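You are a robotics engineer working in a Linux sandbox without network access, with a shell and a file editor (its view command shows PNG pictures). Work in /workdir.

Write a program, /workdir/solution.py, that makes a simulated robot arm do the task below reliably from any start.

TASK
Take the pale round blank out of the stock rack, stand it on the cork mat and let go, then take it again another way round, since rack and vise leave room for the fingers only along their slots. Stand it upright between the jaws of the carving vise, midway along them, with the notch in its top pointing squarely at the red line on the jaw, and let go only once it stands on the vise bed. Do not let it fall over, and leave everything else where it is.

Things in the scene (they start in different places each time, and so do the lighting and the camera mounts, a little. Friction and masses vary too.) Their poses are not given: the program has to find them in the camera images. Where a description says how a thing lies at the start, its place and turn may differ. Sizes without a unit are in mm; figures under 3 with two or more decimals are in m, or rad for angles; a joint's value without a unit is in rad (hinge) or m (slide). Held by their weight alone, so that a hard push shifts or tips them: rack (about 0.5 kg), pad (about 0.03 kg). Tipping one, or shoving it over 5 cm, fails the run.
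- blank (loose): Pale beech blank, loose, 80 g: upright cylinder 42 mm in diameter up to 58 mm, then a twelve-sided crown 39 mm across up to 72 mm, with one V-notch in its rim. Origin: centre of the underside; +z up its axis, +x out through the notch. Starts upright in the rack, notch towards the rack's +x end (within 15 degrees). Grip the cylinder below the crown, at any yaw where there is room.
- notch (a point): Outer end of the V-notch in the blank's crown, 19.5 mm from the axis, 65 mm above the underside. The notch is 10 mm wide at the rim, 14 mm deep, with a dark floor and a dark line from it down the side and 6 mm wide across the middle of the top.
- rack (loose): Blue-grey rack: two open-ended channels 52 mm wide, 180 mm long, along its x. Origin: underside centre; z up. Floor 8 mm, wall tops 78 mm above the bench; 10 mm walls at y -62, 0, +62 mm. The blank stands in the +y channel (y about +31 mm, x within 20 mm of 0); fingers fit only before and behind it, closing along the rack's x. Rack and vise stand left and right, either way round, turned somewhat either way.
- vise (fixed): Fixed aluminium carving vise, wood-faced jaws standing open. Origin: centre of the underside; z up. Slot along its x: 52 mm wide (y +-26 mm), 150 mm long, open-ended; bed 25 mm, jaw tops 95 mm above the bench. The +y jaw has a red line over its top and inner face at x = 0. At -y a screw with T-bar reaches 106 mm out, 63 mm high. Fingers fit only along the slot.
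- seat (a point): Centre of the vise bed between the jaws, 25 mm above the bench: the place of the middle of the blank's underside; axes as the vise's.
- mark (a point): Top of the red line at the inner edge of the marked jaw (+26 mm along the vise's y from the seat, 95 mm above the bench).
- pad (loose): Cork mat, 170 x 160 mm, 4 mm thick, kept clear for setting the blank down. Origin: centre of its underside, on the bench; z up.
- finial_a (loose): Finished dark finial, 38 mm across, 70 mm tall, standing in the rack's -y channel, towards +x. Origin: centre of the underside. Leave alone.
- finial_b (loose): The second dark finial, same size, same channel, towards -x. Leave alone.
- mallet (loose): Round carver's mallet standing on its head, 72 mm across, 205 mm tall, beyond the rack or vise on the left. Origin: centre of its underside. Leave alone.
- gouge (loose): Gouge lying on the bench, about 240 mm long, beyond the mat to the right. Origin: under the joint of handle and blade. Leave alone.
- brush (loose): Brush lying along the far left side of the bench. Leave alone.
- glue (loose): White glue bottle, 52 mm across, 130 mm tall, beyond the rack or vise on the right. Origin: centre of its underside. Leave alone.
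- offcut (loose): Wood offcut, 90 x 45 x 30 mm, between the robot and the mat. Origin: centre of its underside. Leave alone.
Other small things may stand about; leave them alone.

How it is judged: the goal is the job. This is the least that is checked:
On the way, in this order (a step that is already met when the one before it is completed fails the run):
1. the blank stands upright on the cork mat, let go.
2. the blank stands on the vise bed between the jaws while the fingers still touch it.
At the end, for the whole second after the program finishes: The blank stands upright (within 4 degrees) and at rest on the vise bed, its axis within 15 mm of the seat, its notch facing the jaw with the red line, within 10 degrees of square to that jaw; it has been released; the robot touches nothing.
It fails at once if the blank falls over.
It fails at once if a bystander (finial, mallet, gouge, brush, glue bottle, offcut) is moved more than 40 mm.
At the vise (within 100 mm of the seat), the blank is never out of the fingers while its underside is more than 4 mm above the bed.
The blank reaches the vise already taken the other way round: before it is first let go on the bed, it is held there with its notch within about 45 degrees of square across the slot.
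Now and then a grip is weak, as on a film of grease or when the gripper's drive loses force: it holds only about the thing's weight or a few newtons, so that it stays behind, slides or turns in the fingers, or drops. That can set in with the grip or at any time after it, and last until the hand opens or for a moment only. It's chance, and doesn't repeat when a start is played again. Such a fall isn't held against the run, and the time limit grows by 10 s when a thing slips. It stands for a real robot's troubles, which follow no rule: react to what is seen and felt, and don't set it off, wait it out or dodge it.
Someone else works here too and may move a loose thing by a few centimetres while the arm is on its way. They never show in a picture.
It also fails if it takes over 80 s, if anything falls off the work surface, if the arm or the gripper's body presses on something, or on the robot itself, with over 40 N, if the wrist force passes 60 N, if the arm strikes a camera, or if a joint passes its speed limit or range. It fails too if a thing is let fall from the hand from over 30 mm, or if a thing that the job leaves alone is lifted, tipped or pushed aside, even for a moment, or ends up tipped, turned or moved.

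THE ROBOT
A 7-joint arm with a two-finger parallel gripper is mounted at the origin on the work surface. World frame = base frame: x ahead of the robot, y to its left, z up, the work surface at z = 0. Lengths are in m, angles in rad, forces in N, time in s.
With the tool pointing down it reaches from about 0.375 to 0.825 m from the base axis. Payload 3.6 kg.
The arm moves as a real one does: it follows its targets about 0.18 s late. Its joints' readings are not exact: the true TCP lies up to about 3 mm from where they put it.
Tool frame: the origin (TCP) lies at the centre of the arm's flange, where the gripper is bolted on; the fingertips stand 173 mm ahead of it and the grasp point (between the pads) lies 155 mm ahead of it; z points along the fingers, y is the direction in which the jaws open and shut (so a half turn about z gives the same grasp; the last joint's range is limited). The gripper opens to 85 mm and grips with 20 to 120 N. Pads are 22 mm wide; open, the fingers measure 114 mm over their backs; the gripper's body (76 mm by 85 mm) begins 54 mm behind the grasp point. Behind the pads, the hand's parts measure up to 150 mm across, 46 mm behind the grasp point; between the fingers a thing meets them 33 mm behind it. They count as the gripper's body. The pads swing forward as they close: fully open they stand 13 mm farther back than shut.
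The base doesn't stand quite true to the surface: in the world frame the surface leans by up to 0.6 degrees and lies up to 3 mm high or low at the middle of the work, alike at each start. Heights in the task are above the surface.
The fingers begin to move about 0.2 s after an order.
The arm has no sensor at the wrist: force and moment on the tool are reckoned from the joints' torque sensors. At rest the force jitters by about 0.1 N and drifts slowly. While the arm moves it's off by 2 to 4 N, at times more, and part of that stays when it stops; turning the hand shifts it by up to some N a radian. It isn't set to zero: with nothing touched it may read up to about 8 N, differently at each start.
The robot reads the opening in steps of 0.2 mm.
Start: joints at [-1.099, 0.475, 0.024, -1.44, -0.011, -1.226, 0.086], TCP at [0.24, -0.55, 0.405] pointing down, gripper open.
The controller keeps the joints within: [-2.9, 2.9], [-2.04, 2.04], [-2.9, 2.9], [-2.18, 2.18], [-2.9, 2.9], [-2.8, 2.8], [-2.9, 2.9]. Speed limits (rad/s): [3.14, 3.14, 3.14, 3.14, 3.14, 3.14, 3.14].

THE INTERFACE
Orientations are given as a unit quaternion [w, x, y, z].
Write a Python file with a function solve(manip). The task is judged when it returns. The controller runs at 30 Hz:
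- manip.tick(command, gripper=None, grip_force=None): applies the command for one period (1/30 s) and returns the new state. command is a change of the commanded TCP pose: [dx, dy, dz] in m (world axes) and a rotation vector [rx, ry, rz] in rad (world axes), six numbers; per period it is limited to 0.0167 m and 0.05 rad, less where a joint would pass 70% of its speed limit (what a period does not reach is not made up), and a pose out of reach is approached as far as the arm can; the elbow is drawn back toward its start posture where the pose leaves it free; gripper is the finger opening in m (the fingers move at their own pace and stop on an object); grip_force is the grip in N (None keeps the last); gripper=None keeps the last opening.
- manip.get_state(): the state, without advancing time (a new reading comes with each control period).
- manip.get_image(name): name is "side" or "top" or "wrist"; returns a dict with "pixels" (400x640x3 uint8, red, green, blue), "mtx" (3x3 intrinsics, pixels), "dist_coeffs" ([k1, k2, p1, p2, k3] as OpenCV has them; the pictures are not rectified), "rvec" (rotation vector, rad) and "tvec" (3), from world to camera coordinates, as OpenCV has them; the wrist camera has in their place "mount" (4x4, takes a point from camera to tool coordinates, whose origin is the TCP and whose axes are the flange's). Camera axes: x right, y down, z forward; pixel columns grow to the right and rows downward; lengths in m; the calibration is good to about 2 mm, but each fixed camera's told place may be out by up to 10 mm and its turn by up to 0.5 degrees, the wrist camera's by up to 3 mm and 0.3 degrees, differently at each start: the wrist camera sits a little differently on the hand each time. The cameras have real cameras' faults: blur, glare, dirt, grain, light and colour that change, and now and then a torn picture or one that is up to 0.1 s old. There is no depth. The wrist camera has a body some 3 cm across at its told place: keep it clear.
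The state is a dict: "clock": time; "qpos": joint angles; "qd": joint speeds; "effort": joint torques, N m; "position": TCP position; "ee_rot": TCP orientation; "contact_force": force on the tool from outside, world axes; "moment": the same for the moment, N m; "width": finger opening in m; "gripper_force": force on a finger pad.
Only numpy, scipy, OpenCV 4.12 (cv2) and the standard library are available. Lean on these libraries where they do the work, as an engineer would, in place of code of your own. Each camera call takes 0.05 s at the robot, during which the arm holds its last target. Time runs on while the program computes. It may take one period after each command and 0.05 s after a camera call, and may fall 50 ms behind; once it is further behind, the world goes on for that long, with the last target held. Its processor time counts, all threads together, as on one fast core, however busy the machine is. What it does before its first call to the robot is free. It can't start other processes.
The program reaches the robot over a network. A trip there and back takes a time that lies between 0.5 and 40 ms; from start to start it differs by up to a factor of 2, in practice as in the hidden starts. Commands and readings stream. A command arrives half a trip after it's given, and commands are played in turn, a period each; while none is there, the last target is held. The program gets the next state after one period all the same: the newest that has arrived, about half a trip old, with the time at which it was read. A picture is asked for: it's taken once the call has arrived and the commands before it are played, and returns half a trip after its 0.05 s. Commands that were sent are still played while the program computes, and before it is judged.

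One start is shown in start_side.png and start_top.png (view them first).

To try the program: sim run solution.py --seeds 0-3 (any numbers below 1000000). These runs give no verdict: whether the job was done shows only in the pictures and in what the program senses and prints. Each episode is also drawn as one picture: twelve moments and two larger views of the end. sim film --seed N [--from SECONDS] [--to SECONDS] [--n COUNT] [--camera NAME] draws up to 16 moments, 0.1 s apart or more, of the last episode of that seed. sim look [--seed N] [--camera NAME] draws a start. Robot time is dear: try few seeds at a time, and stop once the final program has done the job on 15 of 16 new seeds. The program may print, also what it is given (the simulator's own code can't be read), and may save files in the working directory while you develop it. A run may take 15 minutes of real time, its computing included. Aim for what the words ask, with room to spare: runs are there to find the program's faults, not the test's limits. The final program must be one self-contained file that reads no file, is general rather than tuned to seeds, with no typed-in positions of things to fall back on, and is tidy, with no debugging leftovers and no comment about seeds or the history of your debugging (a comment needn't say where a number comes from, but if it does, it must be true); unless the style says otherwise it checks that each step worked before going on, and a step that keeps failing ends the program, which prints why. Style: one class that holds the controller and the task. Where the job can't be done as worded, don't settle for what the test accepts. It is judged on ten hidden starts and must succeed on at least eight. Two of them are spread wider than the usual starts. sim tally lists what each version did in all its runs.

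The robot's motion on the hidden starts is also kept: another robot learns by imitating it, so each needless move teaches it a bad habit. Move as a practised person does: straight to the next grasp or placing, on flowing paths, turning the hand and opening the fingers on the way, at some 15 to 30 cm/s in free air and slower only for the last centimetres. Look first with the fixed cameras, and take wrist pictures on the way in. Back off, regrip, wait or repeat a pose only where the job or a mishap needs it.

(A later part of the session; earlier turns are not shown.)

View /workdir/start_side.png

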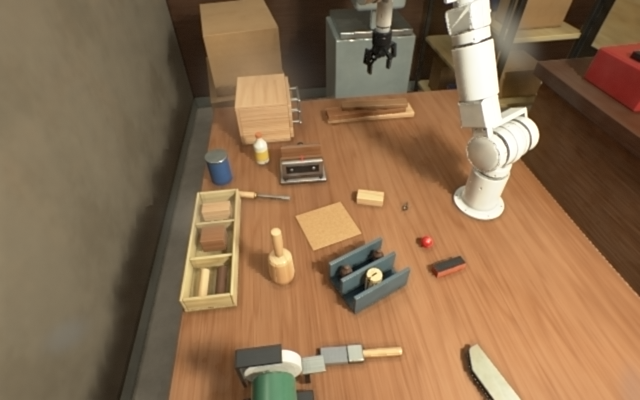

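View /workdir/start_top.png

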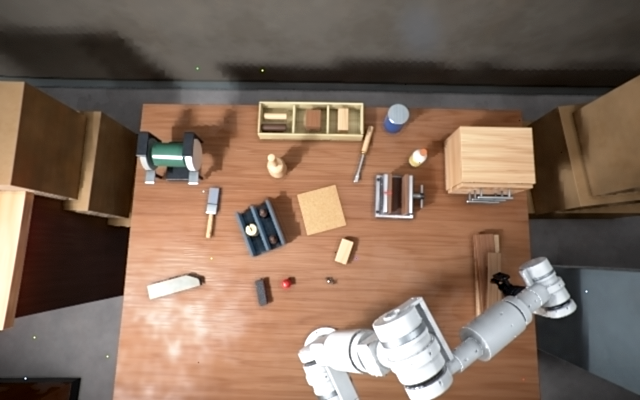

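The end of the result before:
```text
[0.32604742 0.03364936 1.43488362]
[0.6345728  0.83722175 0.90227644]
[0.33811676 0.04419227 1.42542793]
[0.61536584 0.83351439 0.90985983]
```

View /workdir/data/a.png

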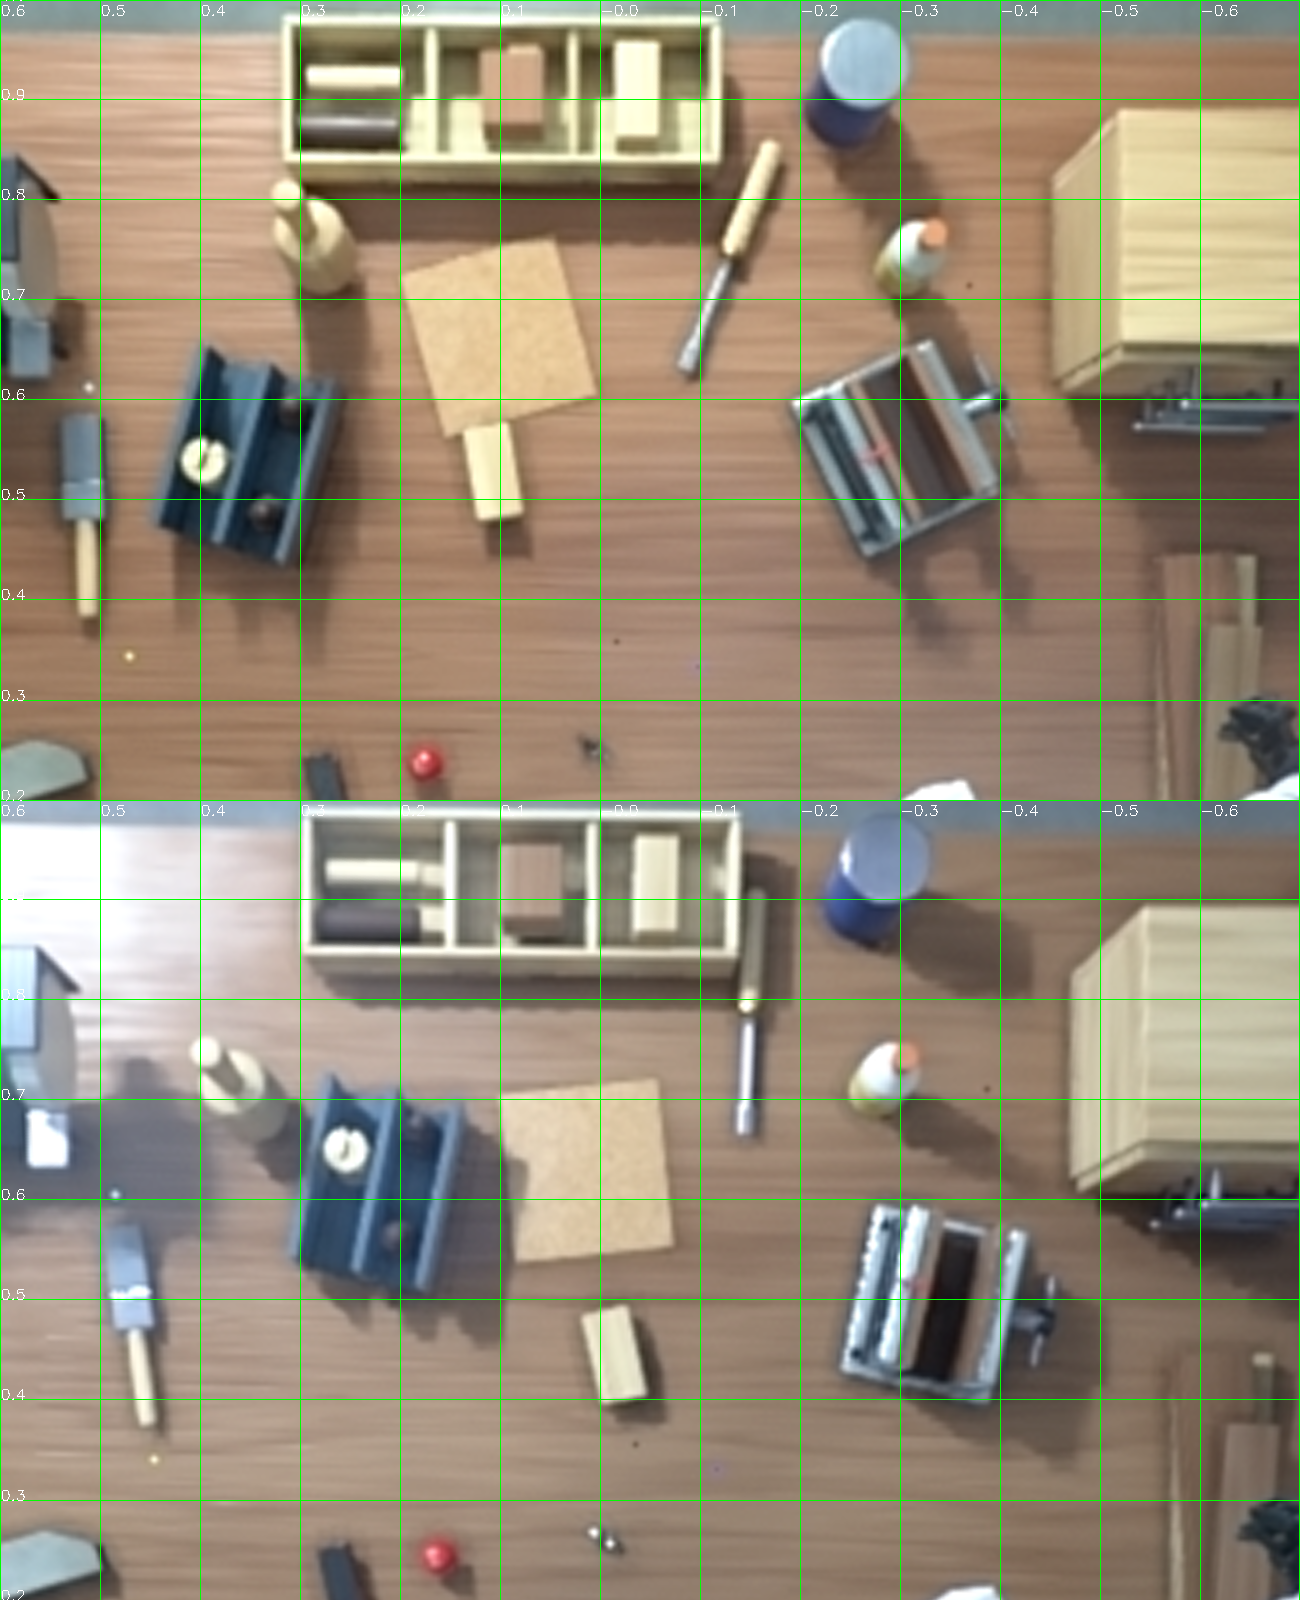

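```bash
cd /workdir; cat > dev/ex.py <<'E'
import numpy as np, pickle
from scipy.spatial.transform import Rotation as Rot
def down(y): return Rot.from_euler('z',y)*Rot.from_euler('x',np.pi)
def solve(m):
    s=m.get_state(); log=[]; pics=[]
    c={'p':s['position'].copy(),'R':Rot.from_quat(s['ee_rot'],scalar_first=True),'s':s}
    def tick(p,R,g=None,f=None):
        c['s']=m.tick(np.r_[p-c['p'],(R*c['R'].inv()).as_rotvec()],g,f); c['p']=p.copy(); c['R']=R
        log.append((p.copy(),R.as_quat(),c['s'],g))
    def go(p,y,T,g=None):
        p=np.array(p,float)+[0,0,.155]; p0=c['p'].copy(); R0=c['R']; w=(down(np.radians(y))*R0.inv()).as_rotvec(); n=int(T*30)
        for i in range(1,n+1):
            t=i/n; u=t*t*(3-2*t); tick(p0+(p-p0)*u,Rot.from_rotvec(w*u)*R0,g)
    def wait(n,g=None,f=None):
        for i in range(n): tick(c['p'],c['R'],g,f)
    def pic(name):
        a=m.get_state(); im=m.get_image('wrist'); b=m.get_state(); pics.append((name,im,b)); print(name,a['clock'],b['clock'],b['position']-c['p'],b['width'],b['contact_force'])
    go([.54,-.287,.25],-62,2); wait(15); pic('v25')
    go([.54,-.287,.18],-62,.7); wait(15); pic('v18')
    go([.54,-.287,.13],-62,.7); wait(15); pic('v13')
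    go([.54,-.287,.2],28,1.7); wait(15); pic('v20r')
    go([.64,.1,.2],-45,2.5); wait(15); pic('m20')
    go([.528,.375,.25],-107,2); wait(15); pic('r25')
    go([.528,.375,.18],-107,.7); wait(15); pic('r18')
    go([.528,.375,.12],-107,.7); wait(15); pic('r12')
    go([.528,.375,.2],-107,.7)
    go([.665,.1,.2],-45,2,0.0); go([.665,.1,.04],-45,1.2); wait(15); pic('m4')
    f0=c['s']['contact_force'][2]
    for i in range(90):
        tick(c['p']-[0,0,.0004],c['R'])
        if c['s']['contact_force'][2]-f0>6: break
    wait(20); go([.665,.1,.1],-45,.7); wait(25,0.085,40); wait(20,0.06); pic('w60'); wait(20,.042); pic('w42')
    pickle.dump((log,pics),open('data/ex1.pkl','wb'))
E
sim run dev/ex.py --seeds 1; python3 - <<'E'
import pickle,cv2,numpy as np
log,pics=pickle.load(open('data/ex1.pkl','rb'))
ims=[p[1]['pixels'][...,::-1] for p in pics]+[np.zeros((400,640,3),'u1')]
cv2.imwrite('data/a.png',np.vstack([np.hstack(ims[i*3:i*3+3]) for i in range(4)]))
E
```

View /workdir/data/a.png

```text
seed 1: ran (26.68 s)
  peaks (forces smoothed over 0.04 s; joint_speed as a share of its limit): {'wrist_N': 13.5, 'joint_speed': 0.4}
  printed:
    v25 2.4917 2.575 [-0.00396826 -0.0015979   0.00042608] 0.08543999999999999 [-0.82482374 -0.35599895 -1.84447125]
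    v18 3.775 3.8583 [-0.00391935 -0.00129521  0.00044126] 0.08543999999999999 [ 1.0548145   0.76081184 -2.31619368]
    v13 5.0583 5.1417 [-0.00393409 -0.00128995  0.00040466] 0.08543999999999999 [ 1.10431874 -1.20830406  1.84975868]
    v20r 7.3417 7.425 [-3.52010729e-03 -4.46325488e-04 -3.56721998e-05] 0.08543999999999999 [-1.27694805  1.21006834 -0.23241823]
    m20 10.425 10.5083 [-0.00392241 -0.00084843  0.00070849] 0.08543999999999999 [ 2.45720127 -0.79353159  0.69292266]
    r25 13.0083 13.0917 [-0.00344258 -0.00023591 -0.00089338] 0.08543999999999999 [-1.14991707 -2.32610359 -0.46728087]
    r18 14.2917 14.375 [-0.0037821  -0.00121002 -0.00020876] 0.08543999999999999 [-2.5380039  -1.82064344 -0.26252934]
    r12 15.575 15.6583 [-0.00380956 -0.00131571  0.00022581] 0.08543999999999999 [-1.90717798 -2.85523209 -1.69250223]
    m4 20.0583 20.1417 [-0.00426782 -0.00139076  0.00020769] 0.0 [ 0.155173   -1.48395137 -1.30668563]
    w60 24.5417 24.625 [-0.00385677 -0.00133177  0.00073232] 0.059986 [ 1.35004855 -0.10288337 -1.59423769]
    w42 25.2917 25.375 [-0.00384681 -0.0013343   0.00099479] 0.042008 [ 1.51033059 -0.00506231 -1.31330684]
seed 1 drawn, picture: /workdir/pics/film_27_1.png
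1 run
```

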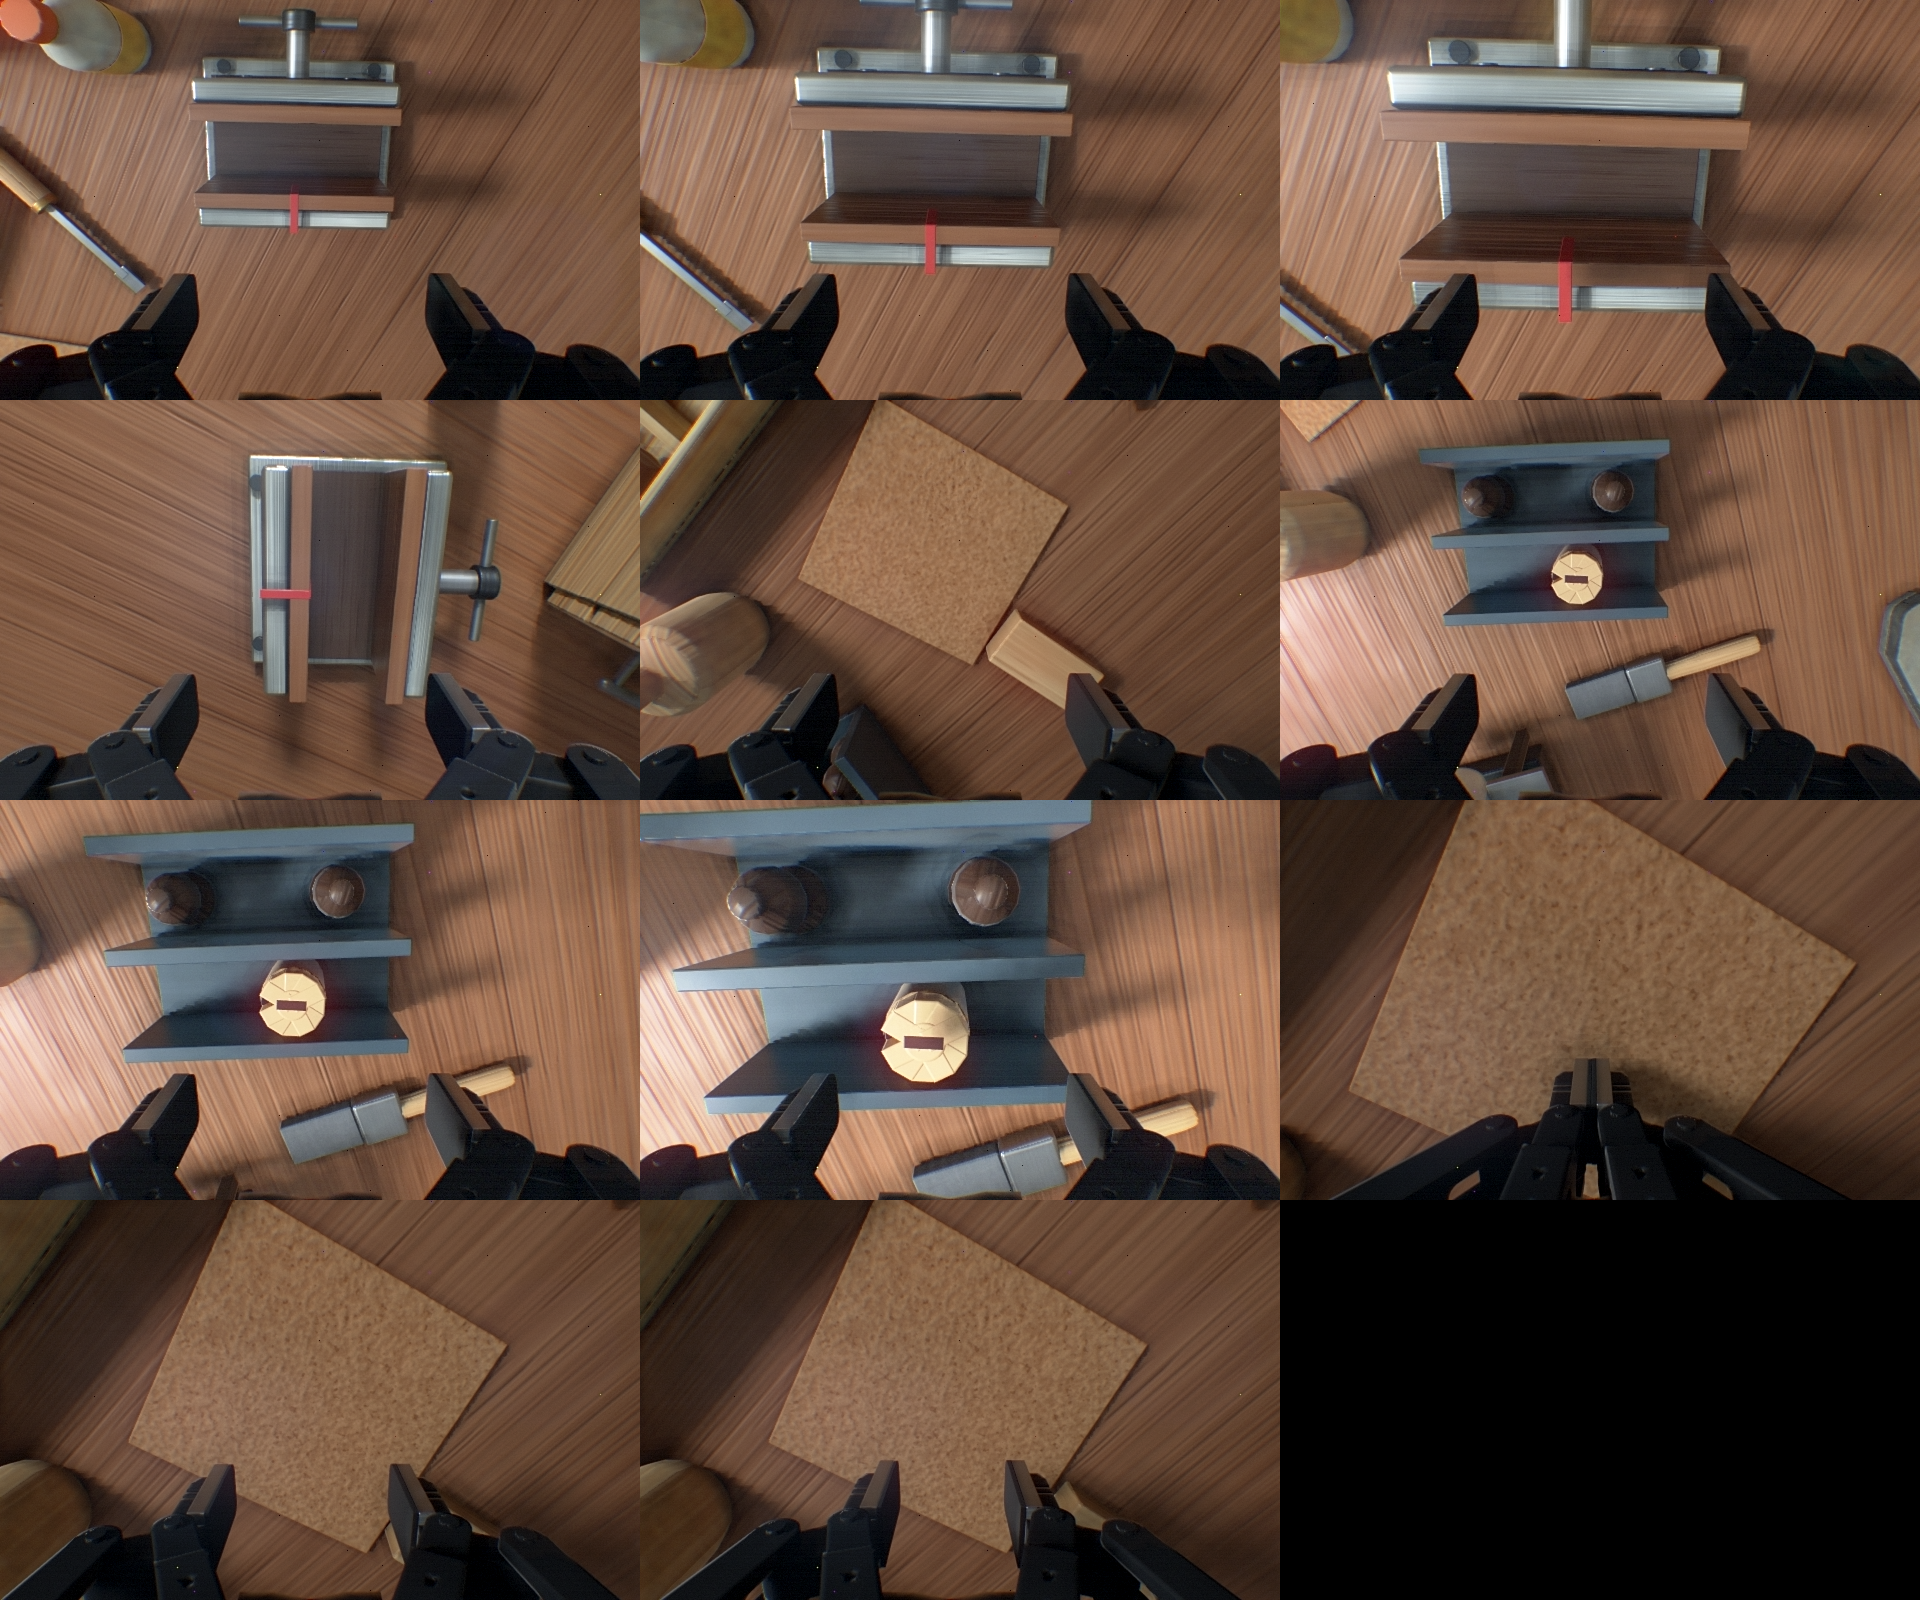

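```bash
cd /workdir; python3 - <<'E'
import pickle,cv2,numpy as np
from scipy.spatial.transform import Rotation as Rot
np.set_printoptions(precision=2,suppress=True,linewidth=170)
log,pics=pickle.load(open('data/ex1.pkl','rb'))
for i,(p,q,s,g) in enumerate(log):
    e=(Rot.from_quat(s['ee_rot'],scalar_first=True)*Rot.from_quat(q).inv()).as_rotvec()
    if i<12 or 55<i<76 or (i>545 and i%2==0): print(i,round(s['clock'],3),p*1e3,(s['position']-p)*1e3,np.degrees(e),s['contact_force'],g,round(s['width'],4),round(s['gripper_force'],1))
for n,im,s in pics: print(n,s['qpos'])
E
```

View /workdir/pics/film_27_1.png

```text
0 0.025 [ 243.68 -548.53  404.28] [-0.26 -0.23  0.02] [-0.   -0.   -0.01] [-0.26 -2.85 -0.54] None 0.0854 0.0
1 0.058 [ 244.4  -547.9   404.28] [-1.   -0.87  0.02] [-0.   -0.   -0.02] [-0.4  -2.76 -0.47] None 0.0854 0.0
2 0.092 [ 245.59 -546.85  404.28] [-2.15 -1.9   0.03] [-0.   -0.   -0.03] [-0.58 -2.88 -0.52] None 0.0854 0.0
3 0.125 [ 247.21 -545.42  404.29] [-3.8  -3.34  0.06] [-0.01 -0.01 -0.05] [-0.8  -2.6  -0.47] None 0.0854 0.0
4 0.158 [ 249.27 -543.6   404.29] [-5.88 -5.14  0.14] [-0.01 -0.01 -0.11] [-1.19 -2.39 -0.34] None 0.0854 0.0
5 0.192 [ 251.74 -541.42  404.3 ] [-8.31 -7.24  0.32] [-0.03 -0.02 -0.2 ] [-0.66 -2.12 -1.53] None 0.0854 0.0
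6 0.225 [ 254.6  -538.89  404.3 ] [-11.1   -9.66   0.65] [-0.07 -0.02 -0.31] [-1.16 -2.83 -1.14] None 0.0854 0.0
7 0.258 [ 257.85 -536.03  404.31] [-14.23 -12.34   1.16] [-0.12 -0.02 -0.45] [-1.42 -1.24 -1.17] None 0.0854 0.0
8 0.292 [ 261.45 -532.85  404.32] [-17.71 -15.18   1.66] [-0.18 -0.02 -0.62] [-0.01 -1.02 -0.66] None 0.0854 0.0
9 0.325 [ 265.4  -529.36  404.33] [-21.67 -17.91   1.82] [-0.2  -0.01 -0.84] [ 1.13 -0.36 -0.03] None 0.0854 0.0
10 0.358 [ 269.68 -525.58  404.34] [-25.72 -20.4    1.78] [-0.23  0.11 -1.07] [-0.74 -1.96 -2.06] None 0.0854 0.0
11 0.392 [ 274.28 -521.53  404.35] [-28.99 -22.39   1.74] [-0.21  0.2  -1.23] [-1.5  -1.92 -0.92] None 0.0854 0.0
56 1.892 [ 537.85 -288.9   404.99] [-20.21 -12.56   2.21] [-0.13  0.05 -0.26] [ 0.73 -2.39  0.04] None 0.0854 0.0
57 1.925 [ 539.03 -287.85  405.  ] [-17.98 -10.97   1.97] [-0.12  0.08 -0.27] [ 1.23 -0.6   0.82] None 0.0854 0.0
58 1.958 [ 539.76 -287.22  405.  ] [-15.65  -9.29   1.72] [-0.11  0.11 -0.27] [ 0.05 -0.85  0.11] None 0.0854 0.0
59 1.992 [ 540. -287.  405.] [-13.22  -7.5    1.48] [-0.1   0.13 -0.27] [ 0.24 -1.18  1.16] None 0.0854 0.0
60 2.025 [ 540. -287.  405.] [-10.94  -5.81   1.25] [-0.09  0.16 -0.28] [ 1.49 -0.95 -0.47] None 0.0854 0.0
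61 2.058 [ 540. -287.  405.] [-9.07 -4.45  1.06] [-0.08  0.18 -0.28] [-0.04 -2.27 -2.17] None 0.0854 0.0
62 2.092 [ 540. -287.  405.] [-7.58 -3.38  0.89] [-0.07  0.19 -0.28] [ 0.07 -1.84 -2.44] None 0.0854 0.0
63 2.125 [ 540. -287.  405.] [-6.4  -2.53  0.74] [-0.06  0.21 -0.27] [-0.18 -3.05 -1.07] None 0.0854 0.0
64 2.158 [ 540. -287.  405.] [-5.47 -1.86  0.63] [-0.05  0.22 -0.26] [-1.56 -1.97 -2.17] None 0.0854 0.0
65 2.192 [ 540. -287.  405.] [-4.77 -1.36  0.54] [-0.05  0.22 -0.24] [-0.8  -1.96 -2.55] None 0.0854 0.0
66 2.225 [ 540. -287.  405.] [-4.33 -1.11  0.5 ] [-0.06  0.23 -0.23] [ 0.25 -1.5  -1.49] None 0.0854 0.0
67 2.258 [ 540. -287.  405.] [-4.14 -1.13  0.48] [-0.08  0.25 -0.25] [ 0.26 -1.13 -1.56] None 0.0854 0.0
68 2.292 [ 540. -287.  405.] [-4.07 -1.26  0.48] [-0.1   0.26 -0.27] [-0.16 -0.89 -1.53] None 0.0854 0.0
69 2.325 [ 540. -287.  405.] [-4.05 -1.43  0.5 ] [-0.13  0.28 -0.29] [-1.05 -1.35 -1.66] None 0.0854 0.0
70 2.358 [ 540. -287.  405.] [-4.05 -1.58  0.51] [-0.15  0.29 -0.32] [-0.26 -1.46 -1.62] None 0.0854 0.0
71 2.392 [ 540. -287.  405.] [-4.05 -1.64  0.5 ] [-0.14  0.29 -0.35] [-0.2  -0.76 -1.8 ] None 0.0854 0.0
72 2.425 [ 540. -287.  405.] [-4.04 -1.66  0.48] [-0.13  0.29 -0.38] [-0.26 -0.53 -1.74] None 0.0854 0.0
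73 2.458 [ 540. -287.  405.] [-4.02 -1.65  0.46] [-0.12  0.28 -0.39] [-0.69 -0.51 -1.9 ] None 0.0854 0.0
74 2.492 [ 540. -287.  405.] [-4.01 -1.65  0.44] [-0.11  0.28 -0.39] [-0.78 -0.26 -1.86] None 0.0854 0.0
75 2.608 [ 540.   -287.    404.54] [-3.95 -1.57  0.88] [-0.09  0.28 -0.39] [-0.88 -0.15 -2.12] None 0.0854 0.0
546 18.892 [665.   100.   288.28] [-3.04 -1.41 36.01] [-0.12  0.09 -0.34] [-0.8  -1.36  0.48] None 0.0 0.0
548 18.958 [665. 100. 275.] [-3.04 -1.35 38.04] [-0.12  0.12 -0.33] [ 1.92 -2.19  0.87] None 0.0 0.0
550 19.025 [665.   100.   261.72] [-2.99 -1.28 39.31] [-0.12  0.13 -0.32] [-0.31 -0.93 -1.85] None 0.0 0.0
552 19.092 [665.   100.   248.77] [-2.95 -1.25 39.63] [-0.12  0.14 -0.31] [ 2.3  -1.88 -0.26] None 0.0 0.0
554 19.158 [665.   100.   236.48] [-2.94 -1.22 38.96] [-0.12  0.15 -0.31] [ 0.3  -0.95 -0.18] None 0.0 0.0
556 19.225 [665.   100.   225.18] [-2.94 -1.21 37.32] [-0.12  0.16 -0.31] [ 2.34 -1.22 -0.06] None 0.0 0.0
558 19.292 [665.   100.   215.19] [-2.96 -1.2  34.68] [-0.12  0.18 -0.31] [ 2.15 -0.06 -1.57] None 0.0 0.0
560 19.358 [665.   100.   206.85] [-3.   -1.2  31.05] [-0.12  0.19 -0.31] [ 3.06 -0.51 -1.09] None 0.0 0.0
562 19.425 [665.   100.   200.49] [-3.06 -1.21 26.44] [-0.12  0.2  -0.31] [ 0.32 -1.01 -0.2 ] None 0.0 0.0
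564 19.492 [665.   100.   196.43] [-3.23 -1.25 20.78] [-0.12  0.22 -0.33] [ 0.54 -1.7   0.83] None 0.0 0.0
566 19.558 [665. 100. 195.] [-3.42 -1.29 14.15] [-0.13  0.24 -0.34] [ 1.21 -1.    0.17] None 0.0 0.0
568 19.625 [665. 100. 195.] [-3.57 -1.31  8.13] [-0.13  0.25 -0.34] [-0.01 -0.54 -0.7 ] None 0.0 0.0
570 19.692 [665. 100. 195.] [-3.67 -1.31  4.38] [-0.13  0.25 -0.35] [-1.86 -1.96 -0.04] None 0.0 0.0
572 19.758 [665. 100. 195.] [-3.68 -1.31  2.48] [-0.13  0.23 -0.35] [-0.39 -1.58 -1.69] None 0.0 0.0
574 19.825 [665. 100. 195.] [-3.67 -1.3   1.6 ] [-0.13  0.21 -0.35] [-0.11 -2.55 -1.08] None 0.0 0.0
576 19.892 [665. 100. 195.] [-3.73 -1.3   1.13] [-0.13  0.21 -0.35] [ 0.43 -2.52 -1.57] None 0.0 0.0
578 19.958 [665. 100. 195.] [-3.85 -1.32  0.81] [-0.14  0.22 -0.35] [ 0.43 -2.21 -0.77] None 0.0 0.0
580 20.025 [665. 100. 195.] [-4.   -1.34  0.57] [-0.14  0.24 -0.35] [ 0.43 -2.21 -0.95] None 0.0 0.0
582 20.175 [665.  100.  194.6] [-4.34 -1.4   0.52] [-0.15  0.3  -0.35] [ 0.22 -1.68 -1.  ] None 0.0 0.0
584 20.242 [665.  100.  193.8] [-4.43 -1.41  1.19] [-0.15  0.32 -0.35] [-0.17 -2.2  -1.34] None 0.0 0.0
586 20.308 [665. 100. 193.] [-4.48 -1.43  1.7 ] [-0.16  0.32 -0.35] [ 0.6  -1.63 -2.04] None 0.0 0.0
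588 20.375 [665.  100.  192.2] [-4.51 -1.45  1.97] [-0.16  0.33 -0.35] [ 0.45 -0.76 -1.94] None 0.0 0.0
590 20.442 [665.  100.  191.4] [-4.53 -1.46  2.08] [-0.16  0.33 -0.35] [ 1.52 -1.42 -1.7 ] None 0.0 0.0
592 20.508 [665.  100.  190.6] [-4.54 -1.46  2.13] [-0.16  0.34 -0.35] [ 1.21 -1.89 -1.13] None 0.0 0.0
594 20.575 [665.  100.  189.8] [-4.55 -1.46  2.15] [-0.16  0.34 -0.35] [ 1.66 -2.47 -0.24] None 0.0 0.0
596 20.642 [665. 100. 189.] [-4.47 -1.44  2.21] [-0.16  0.33 -0.36] [ 1.23 -3.23  0.74] None 0.0 0.0
598 20.708 [665.  100.  188.2] [-4.25 -1.4   2.41] [-0.15  0.3  -0.36] [ 0.26 -3.13  1.86] None 0.0 0.0
600 20.775 [665.  100.  187.4] [-4.12 -1.38  2.52] [-0.14  0.28 -0.36] [-0.19 -2.82  1.36] None 0.0 0.0
602 20.842 [665.  100.  186.6] [-4.04 -1.36  2.6 ] [-0.14  0.27 -0.36] [ 0.37 -3.06  0.22] None 0.0 0.0
604 20.908 [665.  100.  185.8] [-3.98 -1.35  2.65] [-0.14  0.26 -0.36] [ 0.02 -2.1  -0.77] None 0.0 0.0
606 20.975 [665. 100. 185.] [-3.94 -1.35  2.68] [-0.14  0.25 -0.36] [ 1.34 -1.7   0.33] None 0.0 0.0
608 21.042 [665.  100.  184.2] [-3.91 -1.34  2.7 ] [-0.14  0.25 -0.36] [ 0.33 -2.01  0.1 ] None 0.0 0.0
610 21.108 [665.  100.  183.4] [-3.89 -1.34  2.72] [-0.14  0.24 -0.36] [ 0.94 -2.92 -0.23] None 0.0 0.0
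612 21.175 [665.  100.  182.6] [-3.87 -1.34  2.74] [-0.14  0.24 -0.36] [ 3.05 -2.68 -1.12] None 0.0 0.0
614 21.242 [665.  100.  181.8] [-3.85 -1.34  2.75] [-0.13  0.24 -0.36] [ 2.17 -1.68 -0.41] None 0.0 0.0
616 21.308 [665. 100. 181.] [-3.83 -1.33  2.77] [-0.13  0.24 -0.36] [ 1.61 -0.53 -0.12] None 0.0 0.0
618 21.375 [665.  100.  180.2] [-3.81 -1.33  2.79] [-0.13  0.23 -0.36] [ 0.71 -1.35  0.04] None 0.0 0.0
620 21.442 [665.  100.  179.4] [-3.79 -1.33  2.81] [-0.13  0.23 -0.36] [ 0.62 -1.3   0.06] None 0.0 0.0
622 21.508 [665.  100.  178.6] [-3.76 -1.32  2.83] [-0.13  0.23 -0.36] [ 0.24 -0.38  0.3 ] None 0.0 0.0
624 21.575 [665.  100.  177.8] [-3.74 -1.31  2.85] [-0.13  0.22 -0.36] [ 1.7  -0.4   0.96] None 0.0 0.0
626 21.642 [665. 100. 177.] [-3.71 -1.31  2.87] [-0.13  0.22 -0.36] [ 0.82 -0.91  0.76] None 0.0 0.0
628 21.708 [665.  100.  176.6] [-3.69 -1.27  2.97] [-0.15  0.23 -0.35] [-0.16 -0.75  6.52] None 0.0 3.0
630 21.775 [665.  100.  176.6] [-3.64 -1.13  2.9 ] [-0.19  0.24 -0.32] [ 1.25 -1.05  9.79] None 0.0 4.7
632 21.842 [665.  100.  176.6] [-3.6  -1.06  2.87] [-0.21  0.26 -0.31] [ 0.52 -0.38 11.89] None 0.0 5.6
634 21.908 [665.  100.  176.6] [-3.6  -1.05  2.85] [-0.21  0.25 -0.31] [-0.29 -0.76 12.97] None 0.0 6.2
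636 21.975 [665.  100.  176.6] [-3.6  -1.04  2.84] [-0.22  0.25 -0.3 ] [-0.76 -0.88 13.19] None 0.0 6.4
638 22.042 [665.  100.  176.6] [-3.61 -1.03  2.84] [-0.22  0.25 -0.3 ] [-0.62 -0.81 13.47] None 0.0 6.5
640 22.108 [665.  100.  176.6] [-3.61 -1.04  2.84] [-0.22  0.24 -0.3 ] [-0.77 -0.84 13.56] None 0.0 6.6
642 22.175 [665.  100.  176.6] [-3.61 -1.03  2.84] [-0.22  0.24 -0.3 ] [-0.85 -0.94 13.61] None 0.0 6.6
644 22.242 [665.  100.  176.6] [-3.61 -1.03  2.84] [-0.22  0.24 -0.3 ] [-0.84 -1.04 13.87] None 0.0 6.6
646 22.308 [665.  100.  176.6] [-3.62 -1.03  2.84] [-0.22  0.24 -0.3 ] [-0.93 -1.03 13.7 ] None 0.0 6.7
648 22.375 [665.   100.   177.12] [-3.62 -1.03  2.32] [-0.21  0.24 -0.3 ] [-1.07 -1.17 14.02] None 0.0 6.7
650 22.442 [665.   100.   180.94] [-3.62 -1.03 -1.5 ] [-0.21  0.24 -0.3 ] [-0.88 -1.1  13.62] None 0.0 6.5
652 22.508 [665.   100.   187.82] [-3.62 -1.04 -8.34] [-0.21  0.24 -0.31] [-1.17 -1.28 12.28] None 0.0 5.8
654 22.575 [665.   100.   196.93] [ -3.54  -1.07 -17.35] [-0.2   0.27 -0.31] [ 0.68 -0.77  6.79] None 0.0 2.9
656 22.642 [665.   100.   207.46] [ -4.    -1.38 -26.87] [-0.17  0.44 -0.37] [ 0.28 -0.31 -0.74] None 0.0 0.0
658 22.708 [665.  100.  218.6] [ -4.59  -2.06 -32.3 ] [-0.23  0.7  -0.42] [ 1.88  0.47 -3.24] None 0.0 0.0
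660 22.775 [665.   100.   229.54] [ -4.16  -2.64 -33.82] [-0.22  0.62 -0.47] [ 1.86 -0.66  0.88] None 0.0 0.0
662 22.842 [665.   100.   239.46] [ -3.59  -2.83 -32.74] [-0.2   0.42 -0.48] [ 1.43 -0.01 -0.27] None 0.0 0.0
664 22.908 [665.   100.   247.55] [ -3.33  -2.34 -29.46] [-0.18  0.26 -0.45] [ 1.04 -0.37 -1.46] None 0.0 0.0
666 22.975 [665. 100. 253.] [ -3.37  -2.07 -24.06] [-0.19  0.21 -0.43] [-0.4  -2.32 -1.28] None 0.0 0.0
668 23.042 [665. 100. 255.] [ -3.43  -1.83 -16.52] [-0.18  0.17 -0.41] [-0.87  0.02  0.24] None 0.0 0.0
670 23.108 [665. 100. 255.] [-3.49 -1.6  -9.07] [-0.17  0.14 -0.39] [ 0.99 -2.28 -0.01] 0.085 0.0 0.0
672 23.175 [665. 100. 255.] [-3.58 -1.43 -4.32] [-0.15  0.14 -0.37] [ 1.39 -0.44 -0.77] 0.085 0.0 0.0
674 23.242 [665. 100. 255.] [-3.74 -1.35 -1.96] [-0.15  0.18 -0.37] [ 2.23 -0.88 -1.39] 0.085 0.0 0.0
676 23.308 [665. 100. 255.] [-3.84 -1.36 -0.93] [-0.14  0.22 -0.37] [ 1.93 -1.58 -0.28] 0.085 0.0048 0.0
678 23.375 [665. 100. 255.] [-3.89 -1.31 -0.48] [-0.14  0.25 -0.36] [ 1.34 -1.88 -0.46] 0.085 0.0146 0.0
680 23.442 [665. 100. 255.] [-3.9  -1.18 -0.25] [-0.12  0.27 -0.35] [ 1.89 -1.05 -1.01] 0.085 0.0246 0.0
682 23.508 [665. 100. 255.] [-3.9  -0.98 -0.11] [-0.11  0.27 -0.33] [ 1.44 -0.63 -0.29] 0.085 0.0345 0.0
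684 23.575 [665. 100. 255.] [-3.9  -0.77 -0.01] [-0.09  0.27 -0.31] [ 1.62  0.03 -0.59] 0.085 0.0445 0.0
686 23.642 [665. 100. 255.] [-3.9  -0.58  0.06] [-0.08  0.27 -0.3 ] [ 1.55 -0.47 -0.57] 0.085 0.0543 0.0
688 23.708 [665. 100. 255.] [-3.9  -0.53  0.13] [-0.08  0.26 -0.29] [ 2.12 -0.37 -0.83] 0.085 0.0641 0.0
690 23.775 [665. 100. 255.] [-3.89 -0.7   0.2 ] [-0.09  0.26 -0.31] [ 1.68 -0.43 -0.87] 0.085 0.0733 0.0
692 23.842 [665. 100. 255.] [-3.87 -0.91  0.27] [-0.11  0.25 -0.32] [ 2.46 -1.54 -0.56] 0.085 0.0822 0.0
694 23.908 [665. 100. 255.] [-3.85 -1.04  0.33] [-0.11  0.24 -0.34] [ 2.07 -0.85 -1.21] 0.06 0.0849 0.0
696 23.975 [665. 100. 255.] [-3.85 -1.13  0.38] [-0.12  0.24 -0.34] [ 2.15 -0.72 -1.3 ] 0.06 0.0851 0.0
698 24.042 [665. 100. 255.] [-3.85 -1.19  0.42] [-0.12  0.23 -0.35] [ 1.89 -0.72 -1.44] 0.06 0.0851 0.0
700 24.108 [665. 100. 255.] [-3.84 -1.23  0.47] [-0.12  0.23 -0.35] [ 1.59 -0.82 -1.54] 0.06 0.0844 0.0
702 24.175 [665. 100. 255.] [-3.83 -1.26  0.51] [-0.13  0.22 -0.36] [ 1.34 -0.8  -0.85] 0.06 0.0762 0.0
704 24.242 [665. 100. 255.] [-3.83 -1.28  0.54] [-0.13  0.22 -0.36] [ 1.32 -0.86 -1.07] 0.06 0.0669 0.0
706 24.308 [665. 100. 255.] [-3.84 -1.3   0.57] [-0.13  0.22 -0.36] [ 1.18 -0.65 -1.23] 0.06 0.0602 0.0
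708 24.375 [665. 100. 255.] [-3.83 -1.31  0.62] [-0.13  0.21 -0.36] [ 1.18 -0.39 -1.08] 0.06 0.06 0.0
710 24.442 [665. 100. 255.] [-3.83 -1.31  0.65] [-0.13  0.21 -0.36] [ 0.91 -0.41 -1.4 ] 0.06 0.06 0.0
712 24.508 [665. 100. 255.] [-3.86 -1.33  0.68] [-0.13  0.22 -0.36] [ 1.27 -0.11 -1.58] 0.06 0.06 0.0
714 24.658 [665. 100. 255.] [-3.86 -1.33  0.75] [-0.13  0.21 -0.36] [ 1.48 -0.31 -1.63] 0.042 0.06 0.0
716 24.725 [665. 100. 255.] [-3.86 -1.33  0.77] [-0.13  0.21 -0.36] [ 1.38 -0.07 -1.2 ] 0.042 0.06 0.0
718 24.792 [665. 100. 255.] [-3.86 -1.34  0.79] [-0.13  0.21 -0.36] [ 1.28 -0.08 -1.22] 0.042 0.06 0.0
720 24.858 [665. 100. 255.] [-3.85 -1.34  0.81] [-0.13  0.21 -0.36] [ 1.4  -0.56 -0.95] 0.042 0.0595 0.0
722 24.925 [665. 100. 255.] [-3.85 -1.34  0.83] [-0.13  0.2  -0.36] [ 1.37 -0.3  -1.45] 0.042 0.0506 0.0
724 24.992 [665. 100. 255.] [-3.86 -1.34  0.85] [-0.13  0.2  -0.36] [ 1.51 -0.2  -1.5 ] 0.042 0.0424 0.0
726 25.058 [665. 100. 255.] [-3.85 -1.34  0.88] [-0.13  0.2  -0.36] [ 1.47 -0.29 -1.6 ] 0.042 0.042 0.0
728 25.125 [665. 100. 255.] [-3.85 -1.34  0.9 ] [-0.13  0.2  -0.36] [ 1.56 -0.25 -1.3 ] 0.042 0.042 0.0
730 25.192 [665. 100. 255.] [-3.85 -1.34  0.93] [-0.13  0.19 -0.36] [ 1.82 -0.39 -1.04] 0.042 0.042 0.0
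732 25.258 [665. 100. 255.] [-3.85 -1.34  0.95] [-0.13  0.19 -0.36] [ 1.73 -0.08 -0.89] 0.042 0.042 0.0
v25 [-0.48  0.48  0.1  -1.43 -0.05 -1.24  0.71]
v18 [-0.46  0.54  0.06 -1.52 -0.04 -1.09  0.7 ]
v13 [-0.44  0.6   0.04 -1.57 -0.03 -0.98  0.7 ]
v20r [-0.59  0.5   0.27 -1.54 -0.14 -1.12 -0.78]
m20 [ 0.22  0.6   0.   -1.36 -0.   -1.18  1.02]
r25 [ 0.74  0.59 -0.08 -1.27  0.05 -1.29  2.53]
r18 [ 0.71  0.63 -0.04 -1.38  0.03 -1.14  2.54]
r12 [ 0.7   0.68 -0.01 -1.45  0.01 -1.02  2.55]
m4 [ 0.16  0.8   0.1  -1.45 -0.09 -0.9   1.08]
w60 [ 0.18  0.73  0.06 -1.4  -0.05 -1.02  1.04]
w42 [ 0.18  0.73  0.06 -1.4  -0.05 -1.02  1.04]
```

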